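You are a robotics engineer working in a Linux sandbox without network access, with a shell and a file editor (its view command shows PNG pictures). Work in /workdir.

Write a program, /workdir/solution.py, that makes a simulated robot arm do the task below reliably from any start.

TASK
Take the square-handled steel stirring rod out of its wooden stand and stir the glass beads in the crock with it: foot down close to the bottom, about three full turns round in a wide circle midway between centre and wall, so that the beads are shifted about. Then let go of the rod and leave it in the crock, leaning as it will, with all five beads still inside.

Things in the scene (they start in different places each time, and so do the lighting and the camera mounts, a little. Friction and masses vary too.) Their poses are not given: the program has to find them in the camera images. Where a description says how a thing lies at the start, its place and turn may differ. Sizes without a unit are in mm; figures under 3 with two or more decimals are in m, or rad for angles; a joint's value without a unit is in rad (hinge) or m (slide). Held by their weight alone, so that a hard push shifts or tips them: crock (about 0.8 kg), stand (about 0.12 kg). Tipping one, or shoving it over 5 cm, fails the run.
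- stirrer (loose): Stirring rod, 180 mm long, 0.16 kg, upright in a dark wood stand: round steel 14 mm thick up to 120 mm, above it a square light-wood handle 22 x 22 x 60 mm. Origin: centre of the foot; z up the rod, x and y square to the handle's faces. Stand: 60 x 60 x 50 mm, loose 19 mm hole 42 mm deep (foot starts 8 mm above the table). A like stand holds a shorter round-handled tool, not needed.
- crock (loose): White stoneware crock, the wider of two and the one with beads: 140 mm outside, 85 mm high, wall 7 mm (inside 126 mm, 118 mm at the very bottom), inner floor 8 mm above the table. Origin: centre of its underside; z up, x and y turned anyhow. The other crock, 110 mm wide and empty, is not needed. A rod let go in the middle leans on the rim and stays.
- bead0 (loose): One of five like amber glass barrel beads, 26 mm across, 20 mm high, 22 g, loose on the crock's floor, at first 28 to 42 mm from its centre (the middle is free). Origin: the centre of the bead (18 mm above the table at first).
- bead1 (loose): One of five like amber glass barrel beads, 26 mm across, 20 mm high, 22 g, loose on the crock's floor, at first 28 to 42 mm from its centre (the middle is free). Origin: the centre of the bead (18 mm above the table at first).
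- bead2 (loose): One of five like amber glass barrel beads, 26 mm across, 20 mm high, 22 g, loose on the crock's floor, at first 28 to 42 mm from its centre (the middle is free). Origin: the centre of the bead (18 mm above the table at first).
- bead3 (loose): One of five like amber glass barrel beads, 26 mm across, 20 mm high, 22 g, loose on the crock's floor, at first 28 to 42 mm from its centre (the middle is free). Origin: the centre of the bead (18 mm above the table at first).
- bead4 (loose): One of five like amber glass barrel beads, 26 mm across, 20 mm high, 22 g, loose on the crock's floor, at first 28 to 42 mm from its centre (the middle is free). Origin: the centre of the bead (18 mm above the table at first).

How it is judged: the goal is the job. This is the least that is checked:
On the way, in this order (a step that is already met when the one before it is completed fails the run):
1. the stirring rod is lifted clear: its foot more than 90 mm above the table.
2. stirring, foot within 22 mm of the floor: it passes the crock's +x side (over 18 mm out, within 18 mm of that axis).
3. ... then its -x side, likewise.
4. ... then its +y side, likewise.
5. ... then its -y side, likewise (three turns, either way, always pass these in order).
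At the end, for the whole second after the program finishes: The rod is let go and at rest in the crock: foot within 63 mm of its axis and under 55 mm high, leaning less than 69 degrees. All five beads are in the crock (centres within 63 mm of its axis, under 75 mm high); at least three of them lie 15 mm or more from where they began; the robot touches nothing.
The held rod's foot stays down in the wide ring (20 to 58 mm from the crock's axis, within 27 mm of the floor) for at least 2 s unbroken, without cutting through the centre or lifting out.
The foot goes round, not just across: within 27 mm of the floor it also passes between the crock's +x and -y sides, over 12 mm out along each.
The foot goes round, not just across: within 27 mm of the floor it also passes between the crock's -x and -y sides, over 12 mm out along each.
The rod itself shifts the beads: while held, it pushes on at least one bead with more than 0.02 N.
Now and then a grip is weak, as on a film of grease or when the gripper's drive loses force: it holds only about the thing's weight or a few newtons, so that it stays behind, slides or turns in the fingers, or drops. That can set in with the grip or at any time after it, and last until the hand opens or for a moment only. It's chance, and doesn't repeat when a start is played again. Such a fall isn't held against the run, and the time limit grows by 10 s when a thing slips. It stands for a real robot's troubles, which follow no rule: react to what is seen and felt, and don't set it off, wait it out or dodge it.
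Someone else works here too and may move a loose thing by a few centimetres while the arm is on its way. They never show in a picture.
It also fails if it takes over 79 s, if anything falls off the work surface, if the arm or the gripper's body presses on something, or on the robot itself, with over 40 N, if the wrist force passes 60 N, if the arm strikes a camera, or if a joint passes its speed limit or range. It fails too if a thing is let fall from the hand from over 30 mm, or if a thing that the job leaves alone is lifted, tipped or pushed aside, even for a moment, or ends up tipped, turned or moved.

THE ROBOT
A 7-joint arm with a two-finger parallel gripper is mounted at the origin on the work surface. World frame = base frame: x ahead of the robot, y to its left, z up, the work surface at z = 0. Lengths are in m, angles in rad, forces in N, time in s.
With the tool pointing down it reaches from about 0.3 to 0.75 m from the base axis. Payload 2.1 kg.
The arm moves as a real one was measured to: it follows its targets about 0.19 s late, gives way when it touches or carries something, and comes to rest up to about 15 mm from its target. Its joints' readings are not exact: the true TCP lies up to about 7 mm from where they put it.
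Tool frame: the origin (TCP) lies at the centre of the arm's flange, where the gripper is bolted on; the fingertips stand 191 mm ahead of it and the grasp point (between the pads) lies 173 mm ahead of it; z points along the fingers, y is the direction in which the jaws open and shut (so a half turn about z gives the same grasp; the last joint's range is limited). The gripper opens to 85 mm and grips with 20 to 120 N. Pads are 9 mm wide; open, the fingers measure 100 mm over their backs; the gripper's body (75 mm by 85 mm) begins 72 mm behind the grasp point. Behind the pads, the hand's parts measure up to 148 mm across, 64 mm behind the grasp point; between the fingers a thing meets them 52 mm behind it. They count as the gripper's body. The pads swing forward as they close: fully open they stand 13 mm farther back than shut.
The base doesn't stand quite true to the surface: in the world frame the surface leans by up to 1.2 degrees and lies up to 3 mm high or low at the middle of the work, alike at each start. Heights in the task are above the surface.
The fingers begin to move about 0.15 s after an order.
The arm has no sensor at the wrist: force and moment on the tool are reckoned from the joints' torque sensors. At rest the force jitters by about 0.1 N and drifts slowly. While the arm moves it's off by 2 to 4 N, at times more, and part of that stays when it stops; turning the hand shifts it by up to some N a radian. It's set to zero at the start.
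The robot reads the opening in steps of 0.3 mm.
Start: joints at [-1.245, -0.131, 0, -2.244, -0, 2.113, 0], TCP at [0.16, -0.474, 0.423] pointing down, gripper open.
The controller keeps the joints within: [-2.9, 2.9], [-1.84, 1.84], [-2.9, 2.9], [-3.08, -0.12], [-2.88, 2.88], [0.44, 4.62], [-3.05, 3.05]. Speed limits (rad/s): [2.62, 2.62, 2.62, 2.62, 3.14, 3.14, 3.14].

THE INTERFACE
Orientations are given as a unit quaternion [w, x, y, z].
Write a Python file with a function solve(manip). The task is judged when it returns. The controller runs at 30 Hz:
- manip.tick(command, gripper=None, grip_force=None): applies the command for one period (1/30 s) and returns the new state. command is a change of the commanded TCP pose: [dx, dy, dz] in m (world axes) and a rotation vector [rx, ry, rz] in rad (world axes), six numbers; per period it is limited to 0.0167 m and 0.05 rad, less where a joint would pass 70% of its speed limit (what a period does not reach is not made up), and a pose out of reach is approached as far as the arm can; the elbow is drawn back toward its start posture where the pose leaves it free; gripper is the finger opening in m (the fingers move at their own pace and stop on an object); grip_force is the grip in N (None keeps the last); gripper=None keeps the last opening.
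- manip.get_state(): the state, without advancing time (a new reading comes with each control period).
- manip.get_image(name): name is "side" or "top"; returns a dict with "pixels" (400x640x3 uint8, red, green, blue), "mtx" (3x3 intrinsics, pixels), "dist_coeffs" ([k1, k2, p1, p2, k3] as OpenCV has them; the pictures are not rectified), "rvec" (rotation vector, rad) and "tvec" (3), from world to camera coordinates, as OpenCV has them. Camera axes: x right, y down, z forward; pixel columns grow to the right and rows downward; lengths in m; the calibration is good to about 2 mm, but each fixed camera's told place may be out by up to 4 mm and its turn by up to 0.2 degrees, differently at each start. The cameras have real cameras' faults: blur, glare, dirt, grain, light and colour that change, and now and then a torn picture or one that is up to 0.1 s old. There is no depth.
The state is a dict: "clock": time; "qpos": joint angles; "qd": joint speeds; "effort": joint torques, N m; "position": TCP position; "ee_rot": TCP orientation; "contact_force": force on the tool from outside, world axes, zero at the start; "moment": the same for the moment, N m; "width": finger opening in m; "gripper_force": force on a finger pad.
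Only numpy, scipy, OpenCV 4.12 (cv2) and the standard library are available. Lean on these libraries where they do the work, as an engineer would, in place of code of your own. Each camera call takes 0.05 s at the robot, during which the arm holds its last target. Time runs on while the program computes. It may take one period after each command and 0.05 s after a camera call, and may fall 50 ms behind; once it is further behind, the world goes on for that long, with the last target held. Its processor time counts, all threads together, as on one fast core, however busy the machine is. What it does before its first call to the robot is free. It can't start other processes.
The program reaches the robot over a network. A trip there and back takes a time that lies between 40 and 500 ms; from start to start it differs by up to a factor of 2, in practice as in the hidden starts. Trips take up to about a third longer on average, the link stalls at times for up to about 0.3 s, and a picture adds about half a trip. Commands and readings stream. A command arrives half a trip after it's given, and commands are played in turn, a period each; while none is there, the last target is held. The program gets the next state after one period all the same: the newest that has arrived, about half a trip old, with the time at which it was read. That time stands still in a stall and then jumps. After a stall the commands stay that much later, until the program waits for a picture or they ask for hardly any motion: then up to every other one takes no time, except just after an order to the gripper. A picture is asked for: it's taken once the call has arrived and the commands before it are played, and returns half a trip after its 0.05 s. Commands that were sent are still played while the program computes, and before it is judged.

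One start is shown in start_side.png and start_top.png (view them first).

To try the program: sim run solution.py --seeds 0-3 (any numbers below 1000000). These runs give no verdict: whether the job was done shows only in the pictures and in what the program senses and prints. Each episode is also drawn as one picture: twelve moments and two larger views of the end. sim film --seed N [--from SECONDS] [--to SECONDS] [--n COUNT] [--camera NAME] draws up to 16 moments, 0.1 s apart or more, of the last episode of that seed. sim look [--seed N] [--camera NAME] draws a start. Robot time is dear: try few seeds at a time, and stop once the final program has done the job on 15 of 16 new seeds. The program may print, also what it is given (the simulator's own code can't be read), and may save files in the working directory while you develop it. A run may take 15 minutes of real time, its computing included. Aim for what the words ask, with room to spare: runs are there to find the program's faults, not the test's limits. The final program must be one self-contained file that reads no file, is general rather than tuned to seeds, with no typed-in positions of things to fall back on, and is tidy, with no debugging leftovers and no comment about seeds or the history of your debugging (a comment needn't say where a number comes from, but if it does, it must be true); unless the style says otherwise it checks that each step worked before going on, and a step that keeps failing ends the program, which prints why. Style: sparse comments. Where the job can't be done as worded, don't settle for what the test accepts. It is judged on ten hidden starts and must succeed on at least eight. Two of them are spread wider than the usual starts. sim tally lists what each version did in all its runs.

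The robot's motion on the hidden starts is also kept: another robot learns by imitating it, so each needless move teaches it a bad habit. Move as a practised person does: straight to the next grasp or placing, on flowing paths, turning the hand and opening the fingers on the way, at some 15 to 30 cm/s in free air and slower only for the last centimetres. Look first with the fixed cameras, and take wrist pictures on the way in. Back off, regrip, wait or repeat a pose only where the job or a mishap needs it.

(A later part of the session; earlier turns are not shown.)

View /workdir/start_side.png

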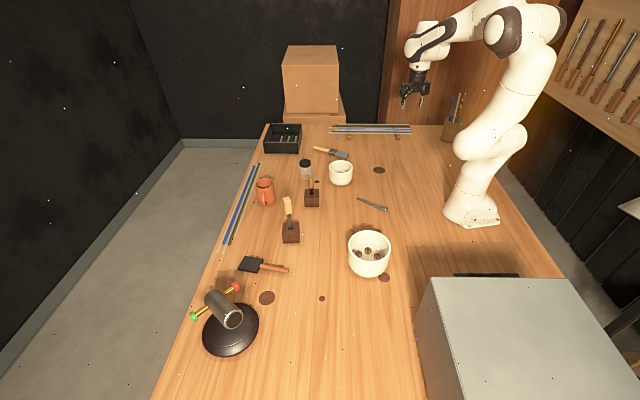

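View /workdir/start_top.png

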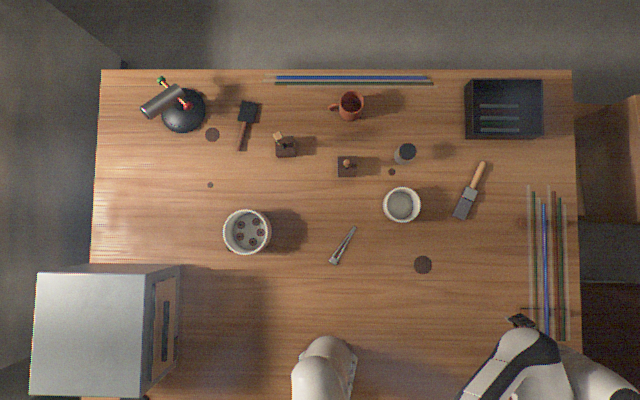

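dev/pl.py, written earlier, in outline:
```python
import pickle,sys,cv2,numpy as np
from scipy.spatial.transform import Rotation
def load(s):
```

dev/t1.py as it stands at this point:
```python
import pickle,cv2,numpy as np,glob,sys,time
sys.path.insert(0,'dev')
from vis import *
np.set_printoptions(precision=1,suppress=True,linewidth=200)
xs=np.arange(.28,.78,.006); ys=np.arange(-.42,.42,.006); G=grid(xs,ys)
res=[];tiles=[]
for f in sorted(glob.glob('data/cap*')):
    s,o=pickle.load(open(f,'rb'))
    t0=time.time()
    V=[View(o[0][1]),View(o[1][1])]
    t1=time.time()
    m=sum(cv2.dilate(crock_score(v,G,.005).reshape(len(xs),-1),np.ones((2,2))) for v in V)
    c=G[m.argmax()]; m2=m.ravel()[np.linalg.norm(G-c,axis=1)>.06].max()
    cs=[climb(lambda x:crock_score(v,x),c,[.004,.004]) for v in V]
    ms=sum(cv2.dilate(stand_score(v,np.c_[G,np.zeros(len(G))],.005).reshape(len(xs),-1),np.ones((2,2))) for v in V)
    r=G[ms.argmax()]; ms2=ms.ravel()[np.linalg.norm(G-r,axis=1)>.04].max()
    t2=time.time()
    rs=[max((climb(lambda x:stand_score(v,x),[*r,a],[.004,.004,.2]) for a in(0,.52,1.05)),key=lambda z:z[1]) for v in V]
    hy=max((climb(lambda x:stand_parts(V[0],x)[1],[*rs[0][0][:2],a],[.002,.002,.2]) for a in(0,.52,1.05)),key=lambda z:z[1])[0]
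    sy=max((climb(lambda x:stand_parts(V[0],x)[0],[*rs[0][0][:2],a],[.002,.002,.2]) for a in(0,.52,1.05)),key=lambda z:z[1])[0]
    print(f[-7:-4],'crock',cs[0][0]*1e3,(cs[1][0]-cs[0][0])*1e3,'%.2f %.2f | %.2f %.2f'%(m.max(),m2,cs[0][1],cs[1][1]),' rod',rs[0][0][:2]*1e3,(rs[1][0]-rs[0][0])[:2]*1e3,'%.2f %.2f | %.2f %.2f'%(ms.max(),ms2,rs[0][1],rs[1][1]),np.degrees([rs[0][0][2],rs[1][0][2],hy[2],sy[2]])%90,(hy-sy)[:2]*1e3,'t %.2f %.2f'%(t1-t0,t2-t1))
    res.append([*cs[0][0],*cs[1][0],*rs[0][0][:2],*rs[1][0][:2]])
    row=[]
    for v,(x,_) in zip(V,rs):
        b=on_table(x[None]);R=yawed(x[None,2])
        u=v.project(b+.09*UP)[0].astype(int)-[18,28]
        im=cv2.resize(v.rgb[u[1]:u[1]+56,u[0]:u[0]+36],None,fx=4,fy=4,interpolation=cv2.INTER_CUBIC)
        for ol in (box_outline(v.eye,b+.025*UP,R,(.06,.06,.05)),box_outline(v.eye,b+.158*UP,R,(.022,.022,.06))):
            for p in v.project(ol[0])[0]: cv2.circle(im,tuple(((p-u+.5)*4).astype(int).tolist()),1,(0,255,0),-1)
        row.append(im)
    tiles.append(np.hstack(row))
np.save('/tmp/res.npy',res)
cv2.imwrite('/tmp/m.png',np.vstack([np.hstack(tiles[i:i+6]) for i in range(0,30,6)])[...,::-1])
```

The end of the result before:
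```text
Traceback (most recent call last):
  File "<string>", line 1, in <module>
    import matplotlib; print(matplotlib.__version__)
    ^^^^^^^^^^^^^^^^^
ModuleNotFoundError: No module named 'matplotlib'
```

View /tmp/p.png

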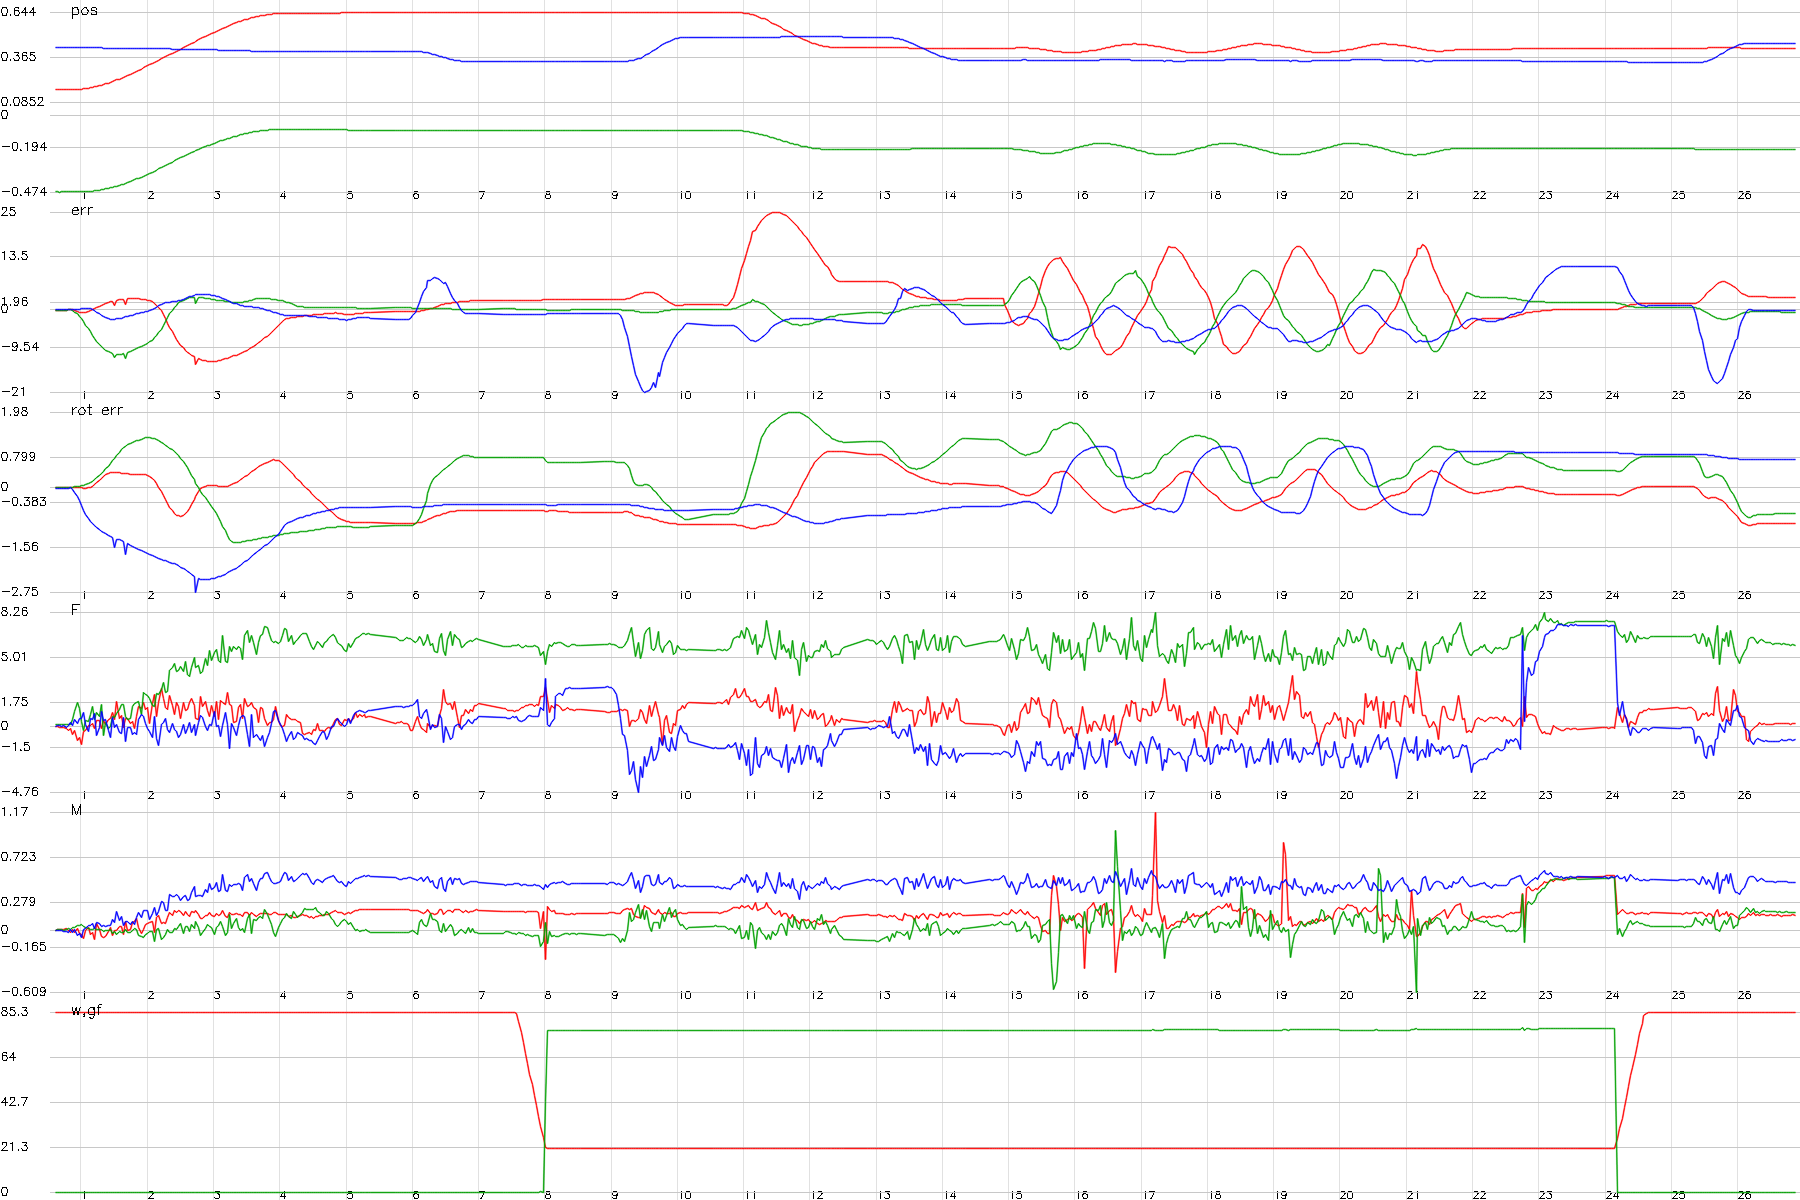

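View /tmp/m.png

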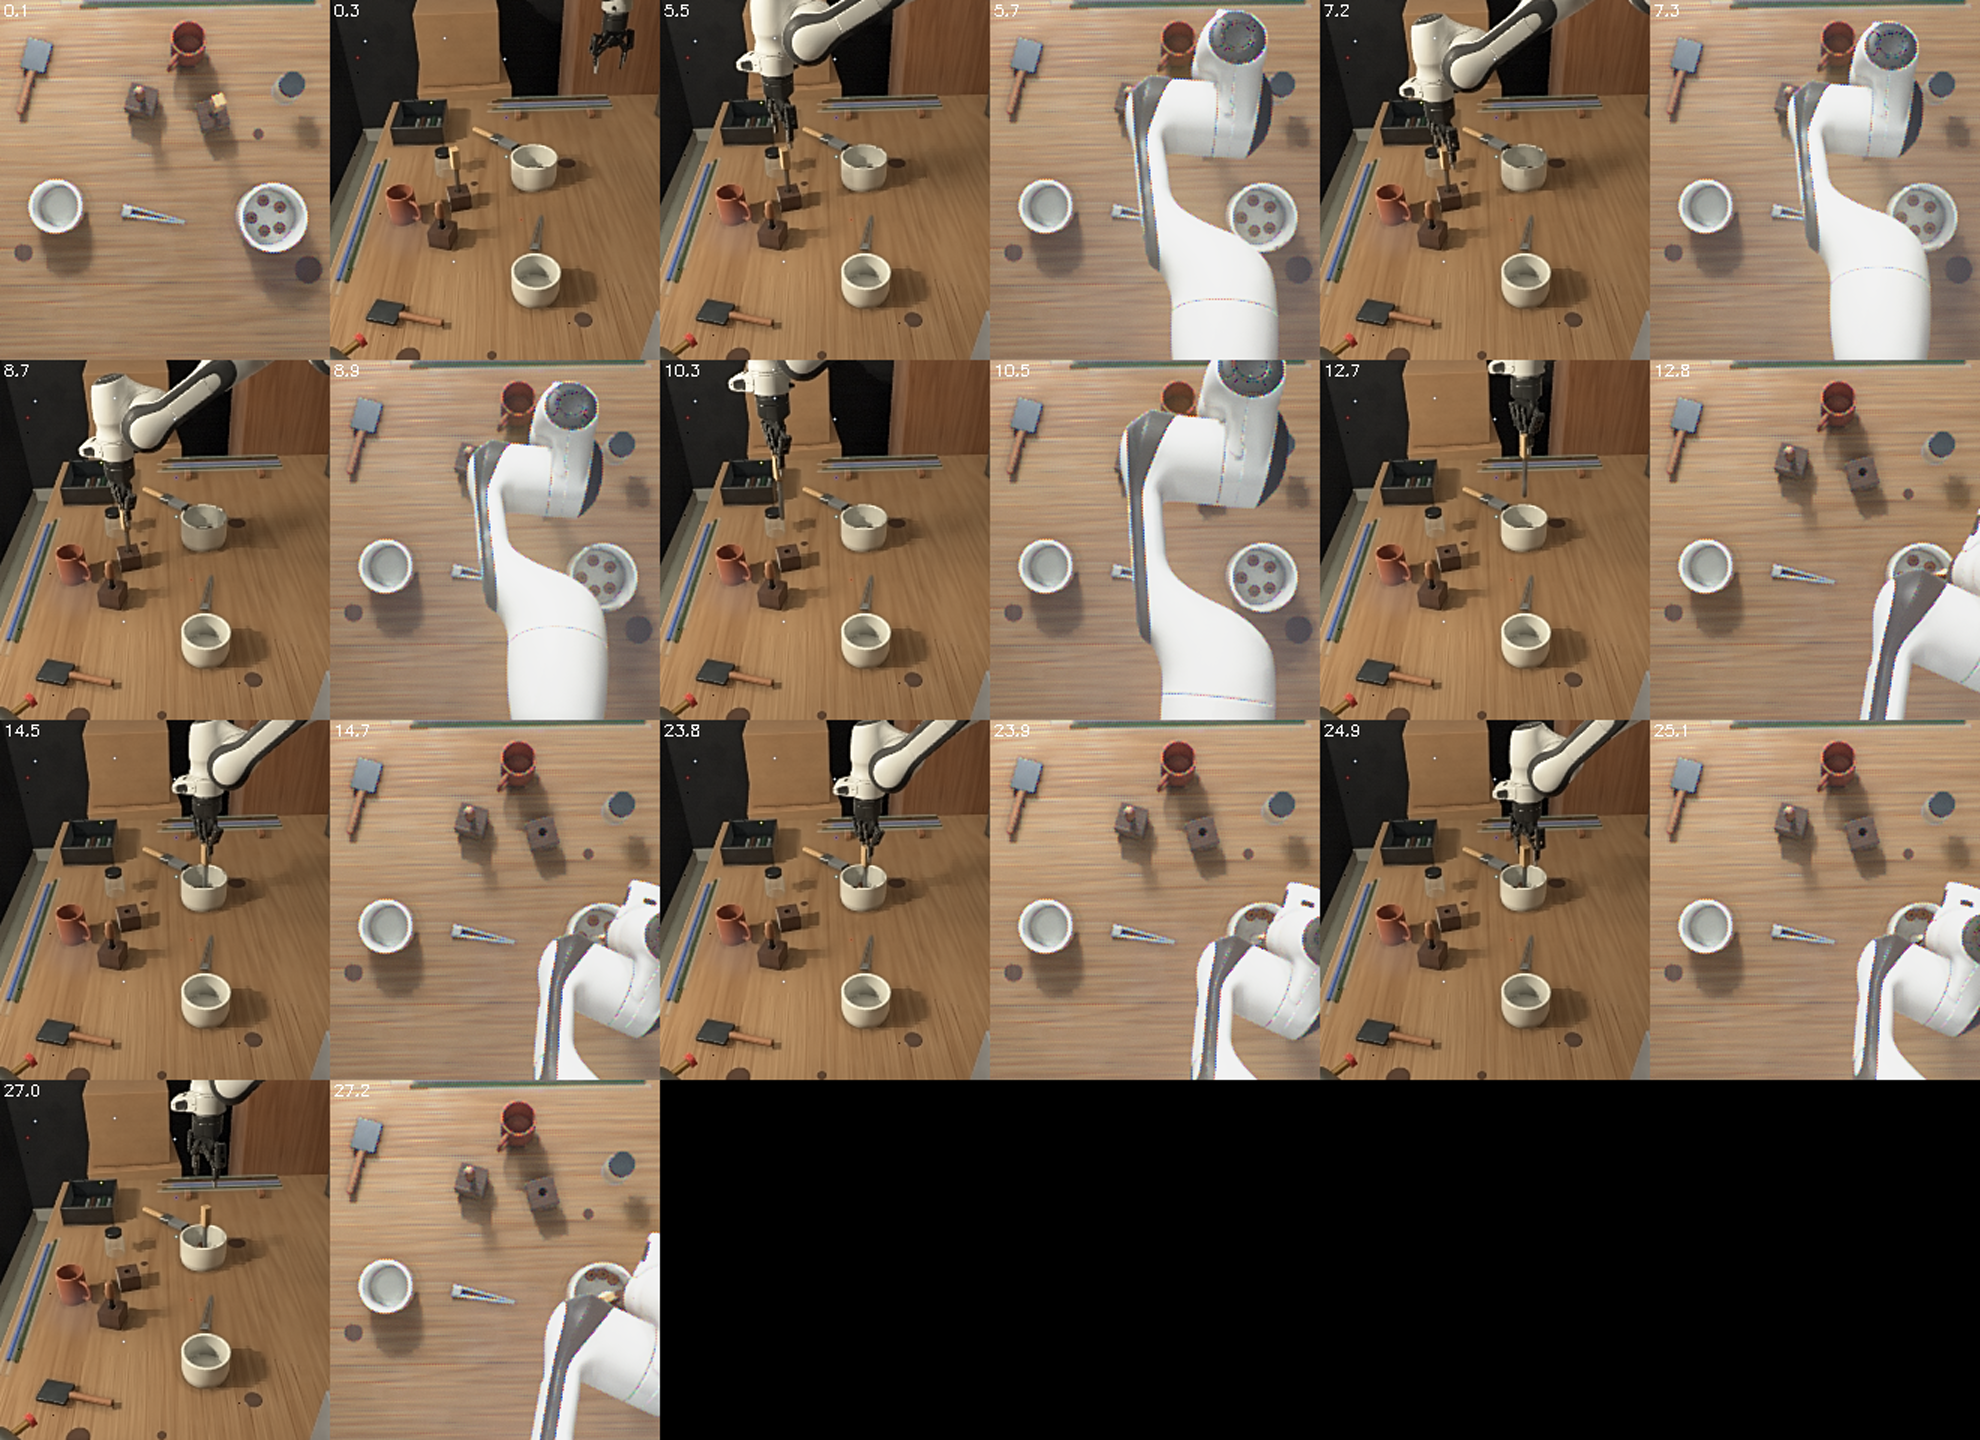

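```bash
cd /workdir; cat > dev/fp.py <<'E'
import sys,cv2,numpy as np
sys.path.insert(0,'dev')
from pl import *
np.set_printoptions(precision=1,suppress=True,linewidth=200)
o=[]
for s in (0,1):
    L,D=load(s);t=D['clock']
    f=D['position']+D['R'].apply([0,0,.33]);fc=D['cmd']+D['Rc'].apply([0,0,.33])
    k=(t>15.2)&(t<22)
    c=fc[np.argmin(abs(t-22.6))]
    im=np.full((500,500,3),255,np.uint8)
    for r in(20,34,52):cv2.circle(im,(250,250),r*4,(200,200,200))
    cv2.polylines(im,[((f[k,:2]-c[:2])*4000+250).astype(np.int32)],0,(0,0,255));o.append(im)
    idx=np.maximum(np.arange(len(t))-9,0)
    o2=plot(t,(f-fc[idx])*1e3,'foot err',1000,250)
    o.append(o2)
    print(s,'grasp z',D['position'][np.argmin(abs(t-8.6))],'touch z',D['position'][np.argmin(abs(t-23.9))],'w',D['width'][np.argmin(abs(t-9))], D['qpos'][np.argmin(abs(t-8.6))])
cv2.imwrite('/tmp/p.png',np.vstack([np.hstack([o[0],o[2]]),o[1],o[3]]))
ims=[]
for s in (0,1):
    L,D=load(s)
    for l in [l for l in L if l[0]=='i' and l[1]=='side'][1:7]:
        st=l[3];R=Rotation.from_quat(st['ee_rot'][[1,2,3,0]]);sh=l[2]
        P=st['position']+R.apply([[0,0,.173],[0,0,.33],[0,st['width']/2,.191-.013*(st['width']>.05)],[0,-st['width']/2,.191-.013*(st['width']>.05)],[0,0,.1],[0,0,0.03]])
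        uv=cv2.projectPoints(P,sh['rvec'],sh['tvec'],sh['mtx'],None)[0][:,0];u=uv[0].astype(int)-[22,45]
        im=cv2.resize(sh['pixels'][u[1]:u[1]+95,u[0]:u[0]+44],None,fx=7,fy=7,interpolation=cv2.INTER_CUBIC)
        im=(255*(im/255)**.7).astype(np.uint8)
        for p in uv: cv2.circle(im,tuple(((p-u+.5)*7).astype(int).tolist()),2,(0,255,0),-1)
        ims.append(im)
cv2.imwrite('/tmp/m.png',np.vstack([np.hstack(ims[:6]),np.hstack(ims[6:])])[...,::-1])
E
python3 dev/fp.py
```

View /tmp/p.png

View /tmp/m.png

```text
0 grasp z [0.6 0.2 0.3] touch z [0.5 0.3 0.3] w 0.020572 [ 0.2  0.4  0.1 -1.8 -0.1  2.1  0.6]
1 grasp z [ 0.6 -0.1  0.3] touch z [ 0.4 -0.2  0.3] w 0.020572 [-0.2  0.4  0.1 -1.8 -0.   2.2 -0.6]
```

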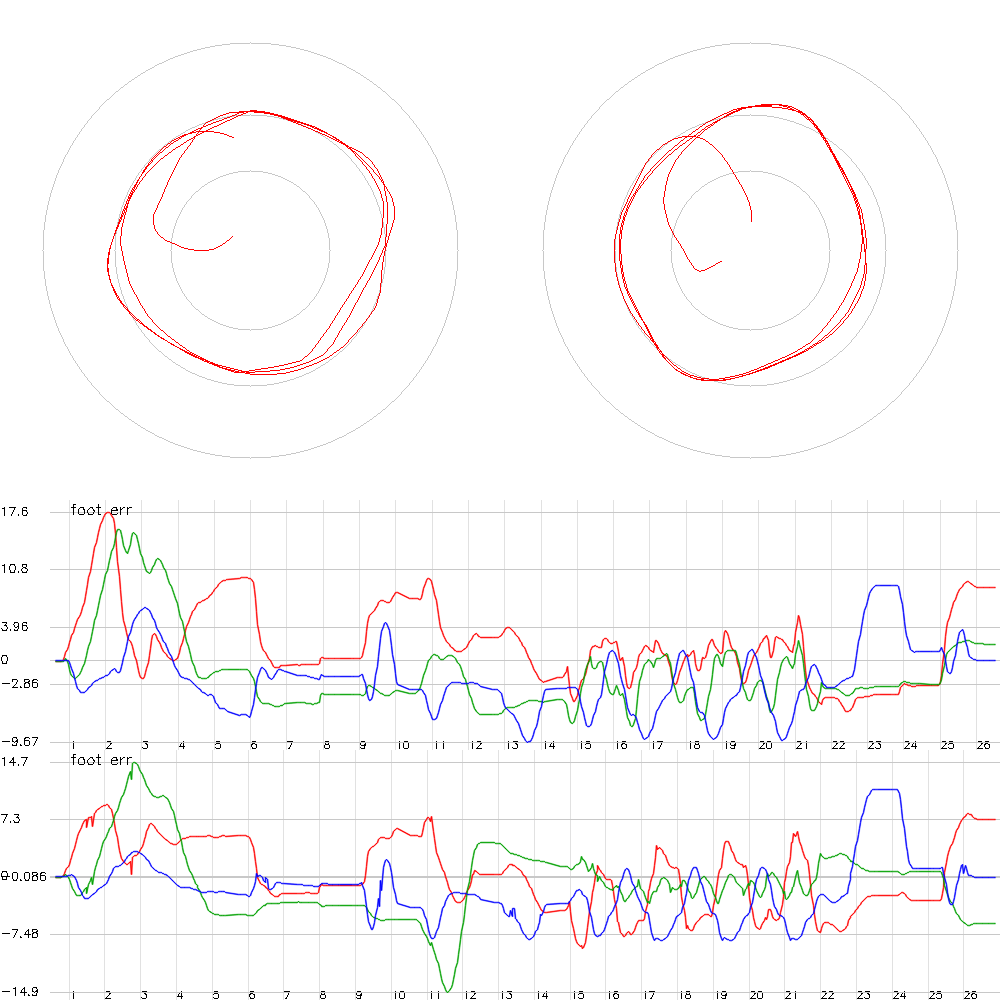

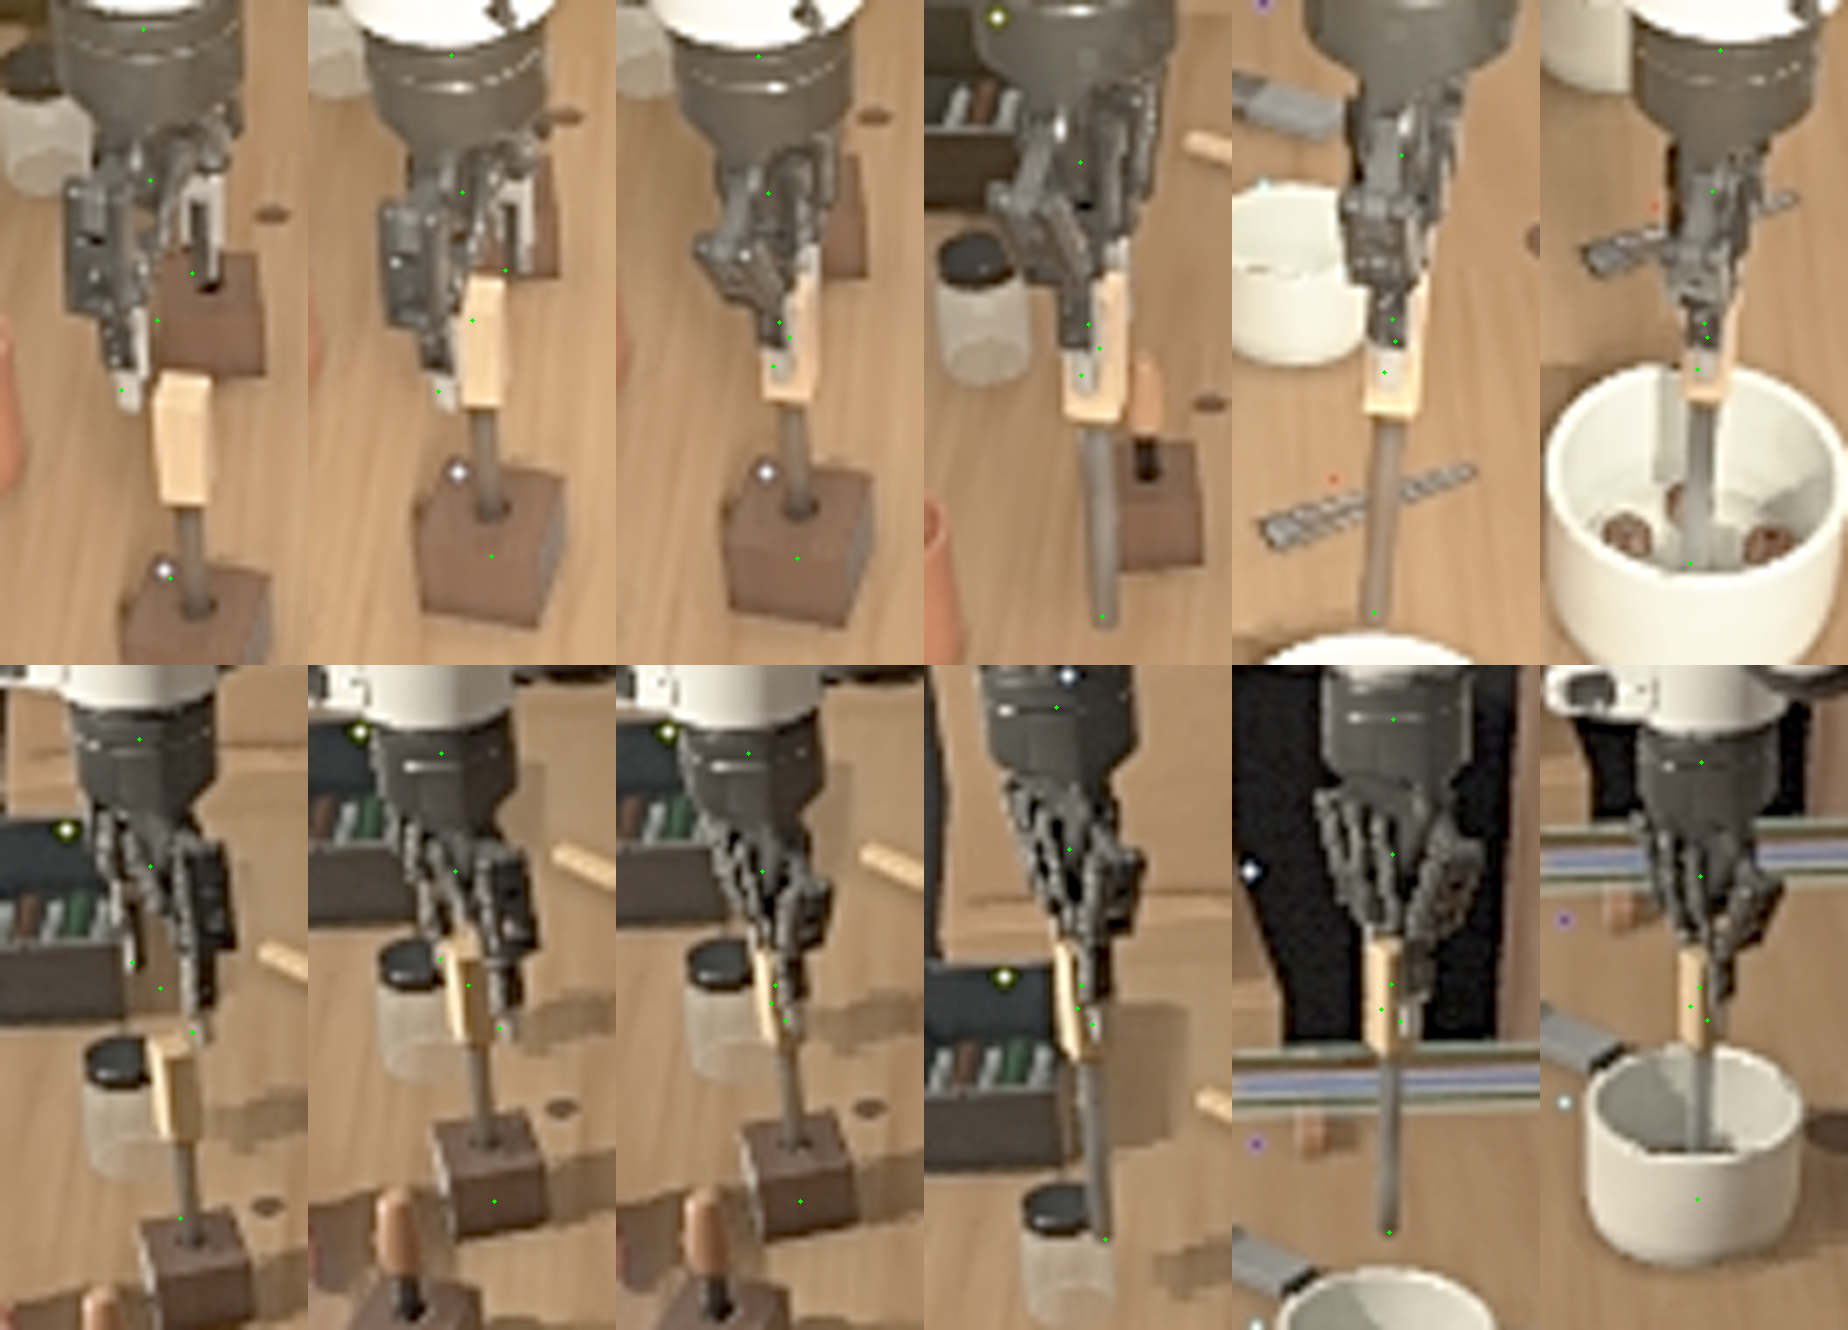

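```bash
cd /workdir; cat > dev/kin.py <<'E'
import numpy as np
from scipy.spatial.transform import Rotation
DH = [(0, 0.333, 0), (0, 0, -1), (0, 0.316, 1), (0.0825, 0, 1), (-0.0825, 0.384, -1), (0, 0, 1), (0.088, 0.107, 1)]
def kinematics(q):
    T, frames = np.eye(4), []
    for (a, d, twist), angle in zip(DH, q):
        c, s, ca = np.cos(angle), np.sin(angle), 1 - abs(twist)
        T = T @ [[c, -s, 0, a], [s * ca, c * ca, -twist, -twist * d], [s * twist, c * twist, ca, ca * d], [0, 0, 0, 1]]
        frames.append(T)
    frames = np.array(frames)
    axes = frames[:, :3, 2]
    return T[:3, 3], T[:3, :3], np.vstack([np.cross(axes, T[:3, 3] - frames[:, :3, 3]).T, axes.T])
E
cat > dev/t3.py <<'E'
import sys,cv2,numpy as np
sys.path.insert(0,'dev')
from pl import *
from kin import *
np.set_printoptions(precision=4,suppress=True,linewidth=200)
o=[]
for s in(0,1):
    L,D=load(s);t=D['clock']
    print('grasp',D['position'][np.argmin(abs(t-8.6))],'touch',D['position'][np.argmin(abs(t-23.9))])
    p,R,J=kinematics(D['qpos'][300]);print(p-D['position'][300],(Rotation.from_matrix(R).inv()*D['R'][300]).as_rotvec())
    q0=D['qpos'][0];q=q0.copy();Q=[]
    for c,Rc in zip(D['cmd'],D['Rc']):
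        for it in range(2):
            p,R,J=kinematics(q);Ji=np.linalg.pinv(J)
            q=q+Ji@np.r_[c-p,(Rc*Rotation.from_matrix(R).inv()).as_rotvec()]+.05*(np.eye(7)-Ji@J)@(q0-q)
        Q.append(q)
    Q=np.array(Q);idx=np.maximum(np.arange(len(t))-8,0)
    e=(D['qpos']-Q[idx])*1e3
    o+=[plot(t,e[:,:4],'q1-4'),plot(t,e[:,4:],'q5-7'),plot(t,np.clip(np.gradient(Q,axis=0)[idx][:,4:]*30,-.1,.1),'qd5-7')]
cv2.imwrite('/tmp/p.png',np.vstack(o))
E
python3 dev/t3.py
```

View /tmp/p.png

```text
grasp [0.6193 0.2014 0.3395] touch [0.4616 0.2525 0.3377]
[0. 0. 0.] [ 0. -0.  0.]
grasp [ 0.6424 -0.0895  0.3388] touch [ 0.4163 -0.2054  0.339 ]
[ 0. -0.  0.] [ 0.  0. -0.]
```

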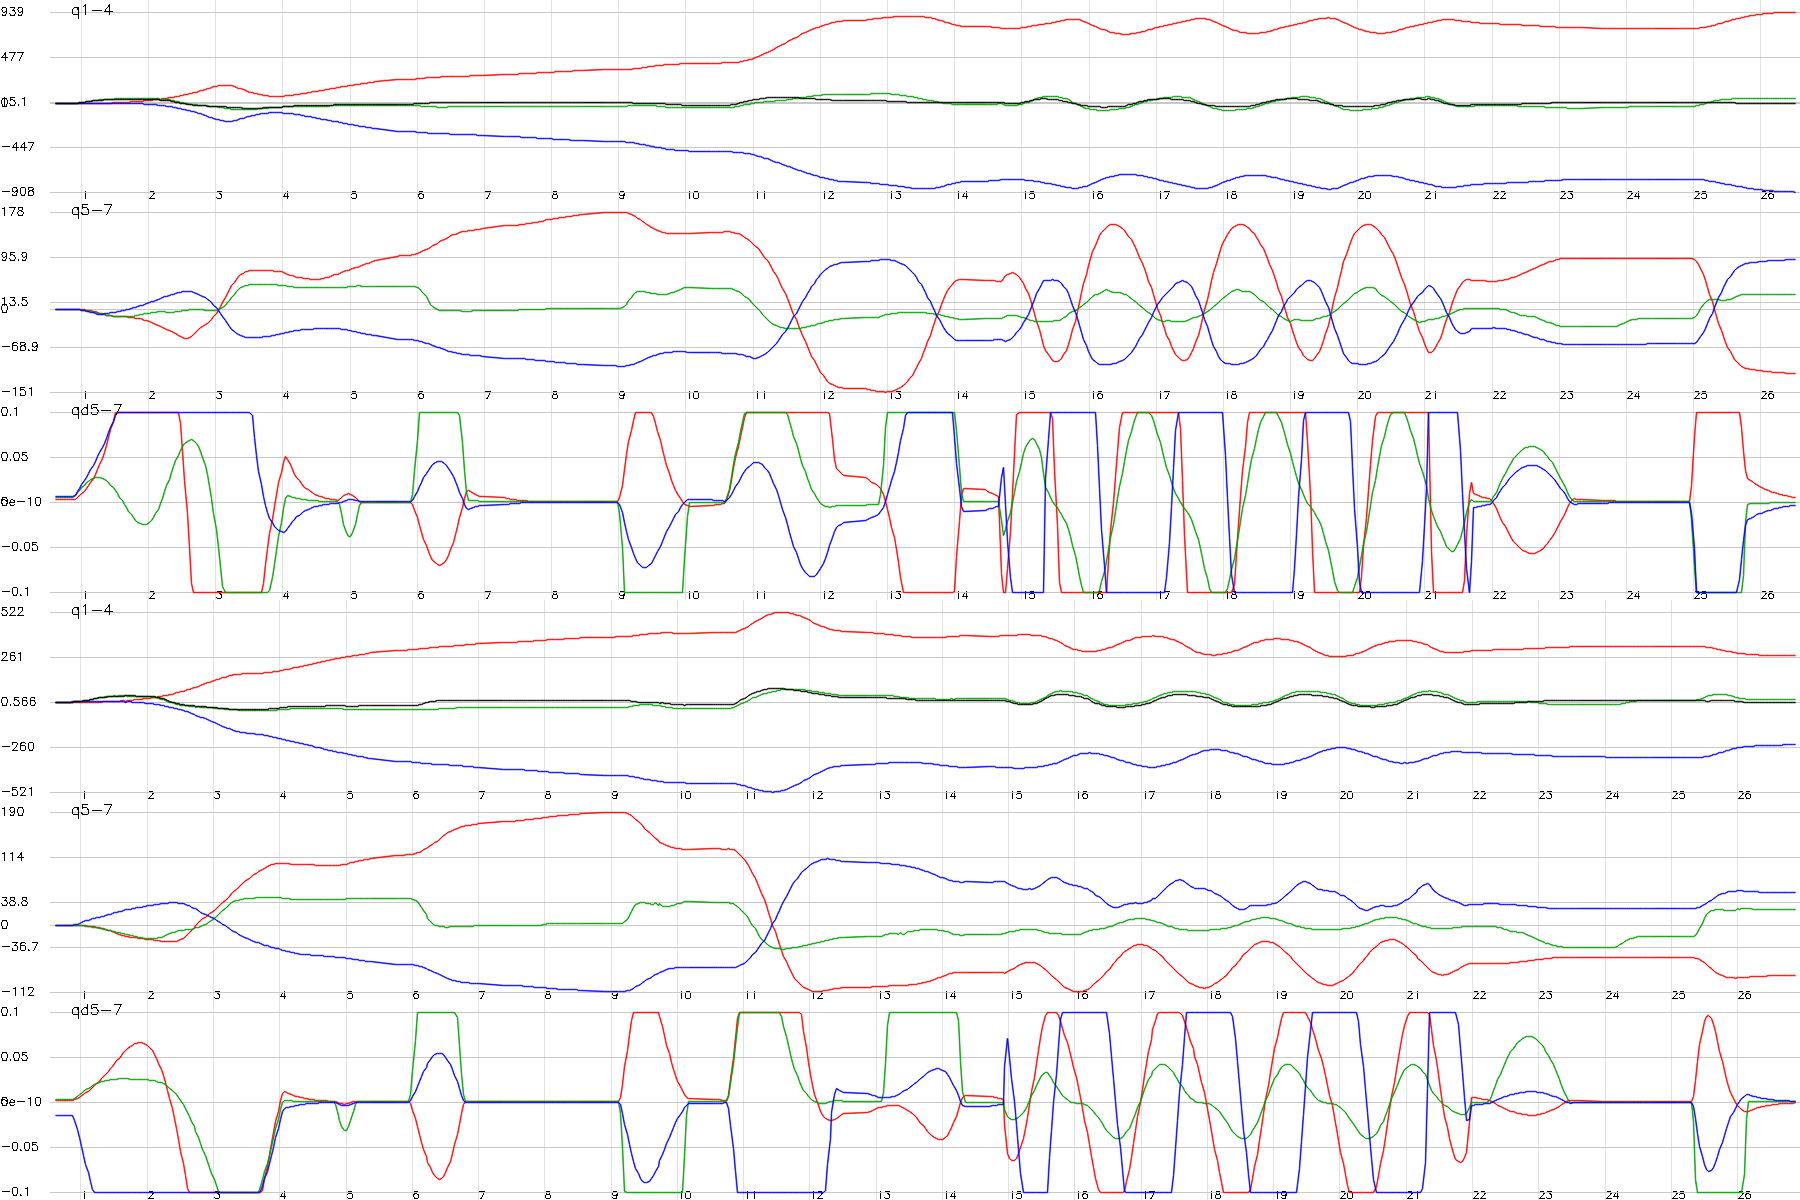

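```bash
cd /workdir; cat > dev/p1.py <<'E'
"""Take the stirring rod from its stand, stir the beads in the wide crock, and leave the rod there."""
from collections import deque
from dataclasses import dataclass

import cv2
import numpy as np
from scipy.interpolate import BSpline
from scipy.spatial.transform import Rotation

DT = 1 / 30
UP = np.array([0.0, 0.0, 1.0])
PADS = np.array([0.0, 0.0, 0.173])  # grasp point in the tool frame
OPENING, GRIP_FORCE = 0.07, 100.0
FLOOR, RIM = 0.008, 0.085
SHAFT, ROD_LENGTH, GRIP_AT = 0.12, 0.18, 0.152  # along the rod, from its foot
CARRY_HEIGHT = 0.165
STIR_RADIUS, STIR_HEIGHT, TURN_TICKS = 0.034, 0.010, 56
ATTEMPTS = 5

DH = [(0, 0.333, 0), (0, 0, -1), (0, 0.316, 1), (0.0825, 0, 1), (-0.0825, 0.384, -1), (0, 0, 1), (0.088, 0.107, 1)]
Q_LOW = np.array([-2.9, -1.84, -2.9, -3.08, -2.88, 0.44, -3.05])
Q_HIGH = np.array([2.9, 1.84, 2.9, -0.12, 2.88, 4.62, 3.05])


class Mishap(Exception):
    """A step went wrong and the rod has to be taken anew."""


class GiveUp(Exception):
    """The job cannot be finished."""


# ---------------------------------------------------------------- geometry

def norm(v):
    return np.sqrt(np.einsum("...i,...i", v, v))


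def unit(v):
    return v / (norm(v)[..., None] + 1e-9)


def grid(*axes):
    return np.stack(np.meshgrid(*axes, indexing="ij"), -1).reshape(-1, len(axes))


def span(reach, step):
    n = round(reach / step)
    return np.arange(-n, n + 1) * step


def ease(u):
    return 0.5 - 0.5 * np.cos(np.pi * np.clip(u, 0, 1))


def wrap(angle, period=2 * np.pi):
    return (angle + period / 2) % period - period / 2


def direction(yaw, lean):
    yaw, lean = np.broadcast_arrays(yaw, lean)
    return np.stack([np.sin(lean) * np.cos(yaw), np.sin(lean) * np.sin(yaw), np.cos(lean)], -1)


def on_table(x):
    return np.c_[x[:, :2], np.zeros(len(x))]


def hand_rotation(yaw, lean):
    """Jaws level, and the flange lying along direction(yaw, lean) from the fingers."""
    return Rotation.from_euler("ZYX", [yaw, lean, np.pi])


def climb(score, x, step, rounds=4):
    """Pattern search for the maximum of a score that rates many candidates at once."""
    x, step = np.array(x, float), np.array(step, float)
    moves = grid(*[[0, -1, 1]] * len(x))
    for _ in range(rounds):
        for _ in range(5):
            s = score(x + moves * step)
            best = s.argmax()
            x = x + moves[best] * step
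            if best == 0:
                break
        step /= 2
    return x, s[best]


def peaks(points, scores, count, apart):
    scores = scores.ravel().copy()
    for _ in range(count):
        best = points[scores.argmax()]
        scores[norm(points - best) < apart] = -np.inf
        yield best


# ---------------------------------------------------------------- vision

class View:
    """A rectified picture, with its colours taken relative to the surrounding table."""

    def __init__(self, shot):
        R = cv2.Rodrigues(np.asarray(shot["rvec"], float))[0]
        t, K = np.ravel(shot["tvec"]), np.asarray(shot["mtx"], float)
        self.eye = -R.T @ t
        self.P = (K @ np.c_[R, t]).astype(np.float32)
        rgb = shot["pixels"]
        if np.any(shot["dist_coeffs"]):
            rgb = cv2.undistort(rgb, K, np.asarray(shot["dist_coeffs"], float))
        small = cv2.resize(rgb, None, fx=0.25, fy=0.25, interpolation=cv2.INTER_AREA)
        ground = cv2.resize(cv2.medianBlur(small, 21), rgb.shape[1::-1]).astype(np.float32) + 20
        self.colour = cv2.GaussianBlur(rgb.astype(np.float32) + 20, (0, 0), 0.7) / ground
        r, g, b = cv2.split(self.colour)
        self.white = b - 0.4 * r
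        self.light = 0.2 * r + 0.45 * g + 0.35 * b
        self.dark = -0.55 * r - 0.45 * g
        self.steel = 0.5 * b - r

    def project(self, points):
        q = points.reshape(-1, 3).astype(np.float32) @ self.P[:, :3].T + self.P[:, 3]
        return (q[:, :2] / q[:, 2:]).reshape(points.shape[:-1] + (2,))

    def sample(self, plane, points):
        return cv2.remap(plane, self.project(points), None, cv2.INTER_LINEAR, borderMode=cv2.BORDER_REPLICATE)

    def contrast(self, plane, outline, gap):
        """For each candidate, how far plane is higher just inside its outline than just outside."""
        points, normals, lengths = outline
        rise = self.sample(plane, points - gap * normals) - self.sample(plane, points + gap * normals)
        return (np.arcsinh(rise / 0.06) * lengths).sum(-1)


def edges(eye, *segments, n=3):
    """Outline (points, normals, seen lengths) of segments given as (middle, half of it, outward)."""
    points, normals, lengths = [], [], []
    along = ((np.arange(n) + 0.5) / n * 2 - 1)[:, None]
    for middle, half, outward in segments:
        across = np.cross(half, unit(eye - middle))
        normal = unit(across) * np.sign((across * outward).sum(-1, keepdims=True))
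        points.append(middle[:, None] + along * half[..., None, :])
        normals.append(np.repeat(normal[:, None], n, 1))
        lengths.append(np.repeat(norm(across)[:, None] * 2 / n, n, 1))
    return np.hstack(points), np.hstack(normals), np.hstack(lengths)


def box_outline(eye, centre, yaw, width, height):
    halves = [direction(yaw, np.pi / 2) * width / 2, direction(yaw + np.pi / 2, np.pi / 2) * width / 2, UP * height / 2]
    near = [h * np.sign(((eye - centre) * h).sum(-1, keepdims=True)) for h in halves]
    corners = [(near[k], s * (near[k - 1] - near[k - 2])) for k in range(3) for s in (1, -1)]
    return edges(eye, *[(centre + corner, half, corner) for half, corner in corners])


def bar_outline(eye, foot, axis, low, high, radius, n=6):
    middle = foot + axis * (low + high) / 2
    side = unit(np.cross(axis, eye - middle)) * radius
    return edges(eye, *[(middle + s, axis * (high - low) / 2, s) for s in (side, -side)], n=n)


def crock_score(view, x, gap=0.003, n=48):
    out = direction(np.arange(n) * 2 * np.pi / n, np.pi / 2)
    rim = on_table(x)[:, None] + 0.070 * out + (RIM - 0.001) * UP
    wall_seen = ((view.eye - rim) * out).sum(-1, keepdims=True) > 0
    points = rim - wall_seen * (RIM - 0.009) * UP
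    across = np.cross(np.cross(UP, out), unit(view.eye - points))
    normals = unit(across) * np.sign((across * out).sum(-1, keepdims=True))
    return view.contrast(view.white, (points, normals, norm(across) * 0.44 / n), gap)


def stand_score(view, x, gap=0.003):
    return view.contrast(view.dark, box_outline(view.eye, on_table(x) + 0.025 * UP, x[:, 2], 0.06, 0.05), gap)


def upright_score(view, x, gap=0.003):
    """An upright rod, x = (x, y, yaw), judged by its top face from above and by its shaft from the side."""
    foot, yaw = on_table(x) + FLOOR * UP, x[:, 2]
    score = view.contrast(view.light, box_outline(view.eye, foot + 0.15 * UP, yaw, 0.022, 0.06), gap)
    if view.eye[2] < 2 * norm(view.eye[:2] - foot[:, :2].mean(0)) / 1.2:
        return score + view.contrast(view.dark, bar_outline(view.eye, foot, UP, 0.07, 0.11, 0.007, 4), gap)
    a, b = direction(yaw, np.pi / 2) * 0.011, direction(yaw + np.pi / 2, np.pi / 2) * 0.011
    top = foot + ROD_LENGTH * UP
    face = edges(view.eye, *[(top + out, half, out) for out, half in ((a, b), (-a, b), (b, a), (-b, a))])
    return score + 1.5 * view.contrast(view.light, face, gap)


def best_turn(score, xy):
    x = grid(xy[0] + span(0.006, 0.003), xy[1] + span(0.006, 0.003), np.radians(np.arange(0, 90, 15)))
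    return climb(score, x[score(x).argmax()], [0.002, 0.002, 0.13], rounds=3)


def scan(views, score, count):
    """The best places on the table for a score that the two cameras may see a little apart."""
    xs, ys = np.arange(0.28, 0.79, 0.008), span(0.44, 0.008)
    x = grid(xs, ys, [0.0])
    maps = [cv2.dilate(score(view, x).reshape(len(xs), -1), np.ones((2, 2))) for view in views]
    return peaks(x[:, :2] - 0.004, sum(maps), count, 0.04)


def fuse(top, side):
    """The side camera is as good as the top one across its line of sight, and poorer along it."""
    return top[:2] + np.array([0.5, 0.25]) * (side[:2] + [0, 0.003] - top[:2])


def find_crock(views):
    xy = next(scan(views, lambda view, x: crock_score(view, x, 0.006, 20), 1))
    return [climb(lambda x: crock_score(view, x), xy, [0.004, 0.004]) for view in views]


def find_rod_in_stand(views):
    found = []
    for xy in scan(views, lambda view, x: upright_score(view, x, 0.005) + 0.3 * stand_score(view, x, 0.008), 3):
        fits = [best_turn(lambda x: upright_score(view, x, 0.0025), xy) for view in views]
        stand = sum(stand_score(view, grid([x[0]], [x[1]], np.arange(6) * np.pi / 12)).max() for view, (x, _) in zip(views, fits))
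        found.append((fits[0][1] + fits[1][1] + 0.3 * stand, fits))
    return sorted(found, key=lambda f: -f[0])
E
cat > dev/t4.py <<'E'
import pickle,glob,sys,time
sys.path.insert(0,'dev')
from p1 import *
np.set_printoptions(precision=1,suppress=True,linewidth=200)
res=np.load('/tmp/res.npy')
for f,r in zip(sorted(glob.glob('data/cap*')),res):
    s,o=pickle.load(open(f,'rb'))
    t0=time.process_time()
    V=[View(o[2][1]),View(o[3][1])]
    c=find_crock(V);t1=time.process_time();F=find_rod_in_stand(V);a=F[0][1]
    print(f[-7:-4],(c[0][0]-r[:2])*1e3,(c[1][0]-r[2:4])*1e3,'%.2f %.2f'%(c[0][1],c[1][1]),(a[0][0][:2]-r[4:6])*1e3,(a[1][0][:2]-r[6:])*1e3,'%.2f %.2f'%(a[0][1],a[1][1]),'%.0f'%(np.degrees(a[0][0][2])%90),['%.2f'%x[0] for x in F],'%.2f %.2f'%(t1-t0,time.process_time()-t1))
E
OMP_NUM_THREADS=1 python3 dev/t4.py
```

```text
000 [-0.2 -0. ] [0.  0.2] 0.91 1.19 [1.  0.7] [0.  2.2] 0.51 0.53 79 ['1.22', '0.60', '0.52'] 0.10 0.13
001 [ 0. -0.] [ 0. -0.] 1.24 0.88 [1.5 0.2] [ 0.5 -0.8] 0.53 0.34 26 ['1.03', '0.65', '0.57'] 0.09 0.15
002 [ 0.  -0.3] [ 0. -0.] 1.32 1.22 [-2.5 -0. ] [0.  0.2] 0.53 0.52 43 ['1.23', '0.63', '0.49'] 0.13 0.18
003 [ 0. -0.] [-0.2 -0. ] 1.24 0.88 [ 0.8 -0. ] [0.  0.5] 0.52 0.58 15 ['1.30', '0.54', '0.50'] 0.11 0.17
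004 [0.  0.2] [ 0. -0.] 1.27 1.11 [-1.  -1.3] [-0.8  0.5] 0.54 0.47 21 ['1.17', '0.51', '0.48'] 0.12 0.18
005 [ 0. -0.] [0.2 0.2] 1.27 0.81 [1.2 0.5] [ 1.7 -1.8] 0.51 0.21 9 ['0.88', '0.61', '0.59'] 0.11 0.17
006 [0.7 1.2] [ 0. -0.] 1.11 1.13 [-1.   1.2] [ 0.  -1.5] 0.57 0.56 73 ['1.28', '0.63', '0.58'] 0.12 0.16
007 [-0.2 -0. ] [0. 1.] 1.23 0.90 [-1.2 -0. ] [ 0.2 -0.8] 0.54 0.44 73 ['1.17', '0.56', '0.55'] 0.12 0.17
008 [0.  0.2] [ 0.2 -0. ] 1.41 1.14 [-0.8 -0. ] [0.  1.2] 0.56 0.53 11 ['1.28', '0.65', '0.53'] 0.12 0.17
009 [ 0.2 -0. ] [ 0. -0.] 1.31 0.95 [1.2 1.2] [-0.5  2.2] 0.59 0.44 4 ['1.19', '0.55', '0.52'] 0.12 0.17
010 [-0.2  0.2] [-0.2 -0.3] 1.21 1.09 [-0.7  1.2] [ 0. -0.] 0.61 0.47 43 ['1.26', '0.69', '0.45'] 0.12 0.17
011 [-1.8  6. ] [0.  0.5] 0.44 1.14 [-0.8  0.5] [-0.  -0.3] 0.51 0.44 36 ['1.11', '0.49', '0.42'] 0.12 0.17
012 [ 0.5 -0. ] [-0.2 -0.3] 1.28 0.90 [-1.5 -1.3] [ 0.8 -0.8] 0.44 0.40 6 ['1.03', '0.48', '0.46'] 0.12 0.18
013 [0.  0.2] [-0.2  0.5] 1.18 0.91 [1.7 1. ] [0.  1.7] 0.47 0.42 22 ['1.04', '0.54', '0.54'] 0.11 0.18
014 [ 0.2 -0.3] [0.  0.2] 1.34 0.82 [ 0.5 -0.3] [0.2 0.2] 0.59 0.39 73 ['1.14', '0.69', '0.61'] 0.12 0.17
015 [0.2 0.2] [ 0.  -0.3] 1.09 1.04 [0.3 0.5] [-0.3 -0.5] 0.44 0.22 64 ['0.84', '0.55', '0.51'] 0.12 0.14
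016 [ 0.  -0.3] [ 0.2 -0. ] 1.27 0.89 [0. 1.] [-0.   0.2] 0.58 0.38 71 ['1.16', '0.56', '0.55'] 0.11 0.14
017 [ 0. -0.] [-0.5 -0.3] 1.28 1.11 [-0.2 -0. ] [-0.2 -0.3] 0.53 0.55 11 ['1.25', '0.55', '0.49'] 0.10 0.13
018 [-0.2 -0.3] [ 0. -0.] 1.24 0.71 [0. 1.] [ 0.5 -0. ] 0.53 0.40 62 ['1.09', '0.64', '0.53'] 0.08 0.13
019 [ 0.  -0.3] [ 0. -0.] 1.24 0.92 [-1.   0.5] [0.  0.2] 0.57 0.32 64 ['1.15', '0.46', '0.40'] 0.09 0.12
020 [-0.2  0.2] [-0.2  0.2] 1.25 0.96 [-0.5 -1.3] [0.5 0.2] 0.55 0.48 75 ['1.19', '0.64', '0.61'] 0.09 0.14
021 [ 0.2 -0. ] [ 0.2 -0. ] 0.93 1.01 [0.5 2.2] [ 0.5 -0.3] 0.44 0.36 60 ['1.07', '0.65', '0.60'] 0.11 0.13
022 [-0.5 -0. ] [0.  0.2] 1.36 0.93 [ 0.5 -0. ] [ 0.  -0.8] 0.64 0.53 9 ['1.24', '0.63', '0.43'] 0.09 0.13
023 [-0.2 -0. ] [-0.2  0.2] 1.12 1.10 [-1.3  1.7] [-0.2  0.7] 0.54 0.45 15 ['1.21', '0.57', '0.57'] 0.08 0.13
024 [ 0.  -0.3] [ 0.3 -0.8] 1.32 0.92 [0.  2.5] [-0.   0.2] 0.58 0.51 37 ['1.33', '0.68', '0.50'] 0.09 0.14
025 [ 0.2 -0. ] [0.2 0.5] 0.92 1.15 [0.5 0.5] [ 0.  -0.8] 0.54 0.47 0 ['1.19', '0.52', '0.47'] 0.09 0.12
026 [-0.2 -0. ] [0.  0.2] 1.13 1.00 [-2.5  1.2] [0.  1.2] 0.55 0.31 47 ['0.97', '0.62', '0.53'] 0.09 0.12
027 [ 0. -0.] [-0.2  0.2] 1.42 0.96 [1.5 0.7] [ 0. -0.] 0.56 0.45 7 ['1.17', '0.68', '0.54'] 0.09 0.11
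028 [ 0.2 -0. ] [ 0.2 -0. ] 0.97 1.21 [-0.8 -0. ] [-0.5  0.2] 0.56 0.47 68 ['1.11', '0.56', '0.54'] 0.09 0.12
029 [ 0. -0.] [ 0. -0.] 1.08 1.06 [ 0.  -0.3] [ 0.2 -0. ] 0.61 0.37 71 ['1.15', '0.53', '0.51'] 0.09 0.12
```

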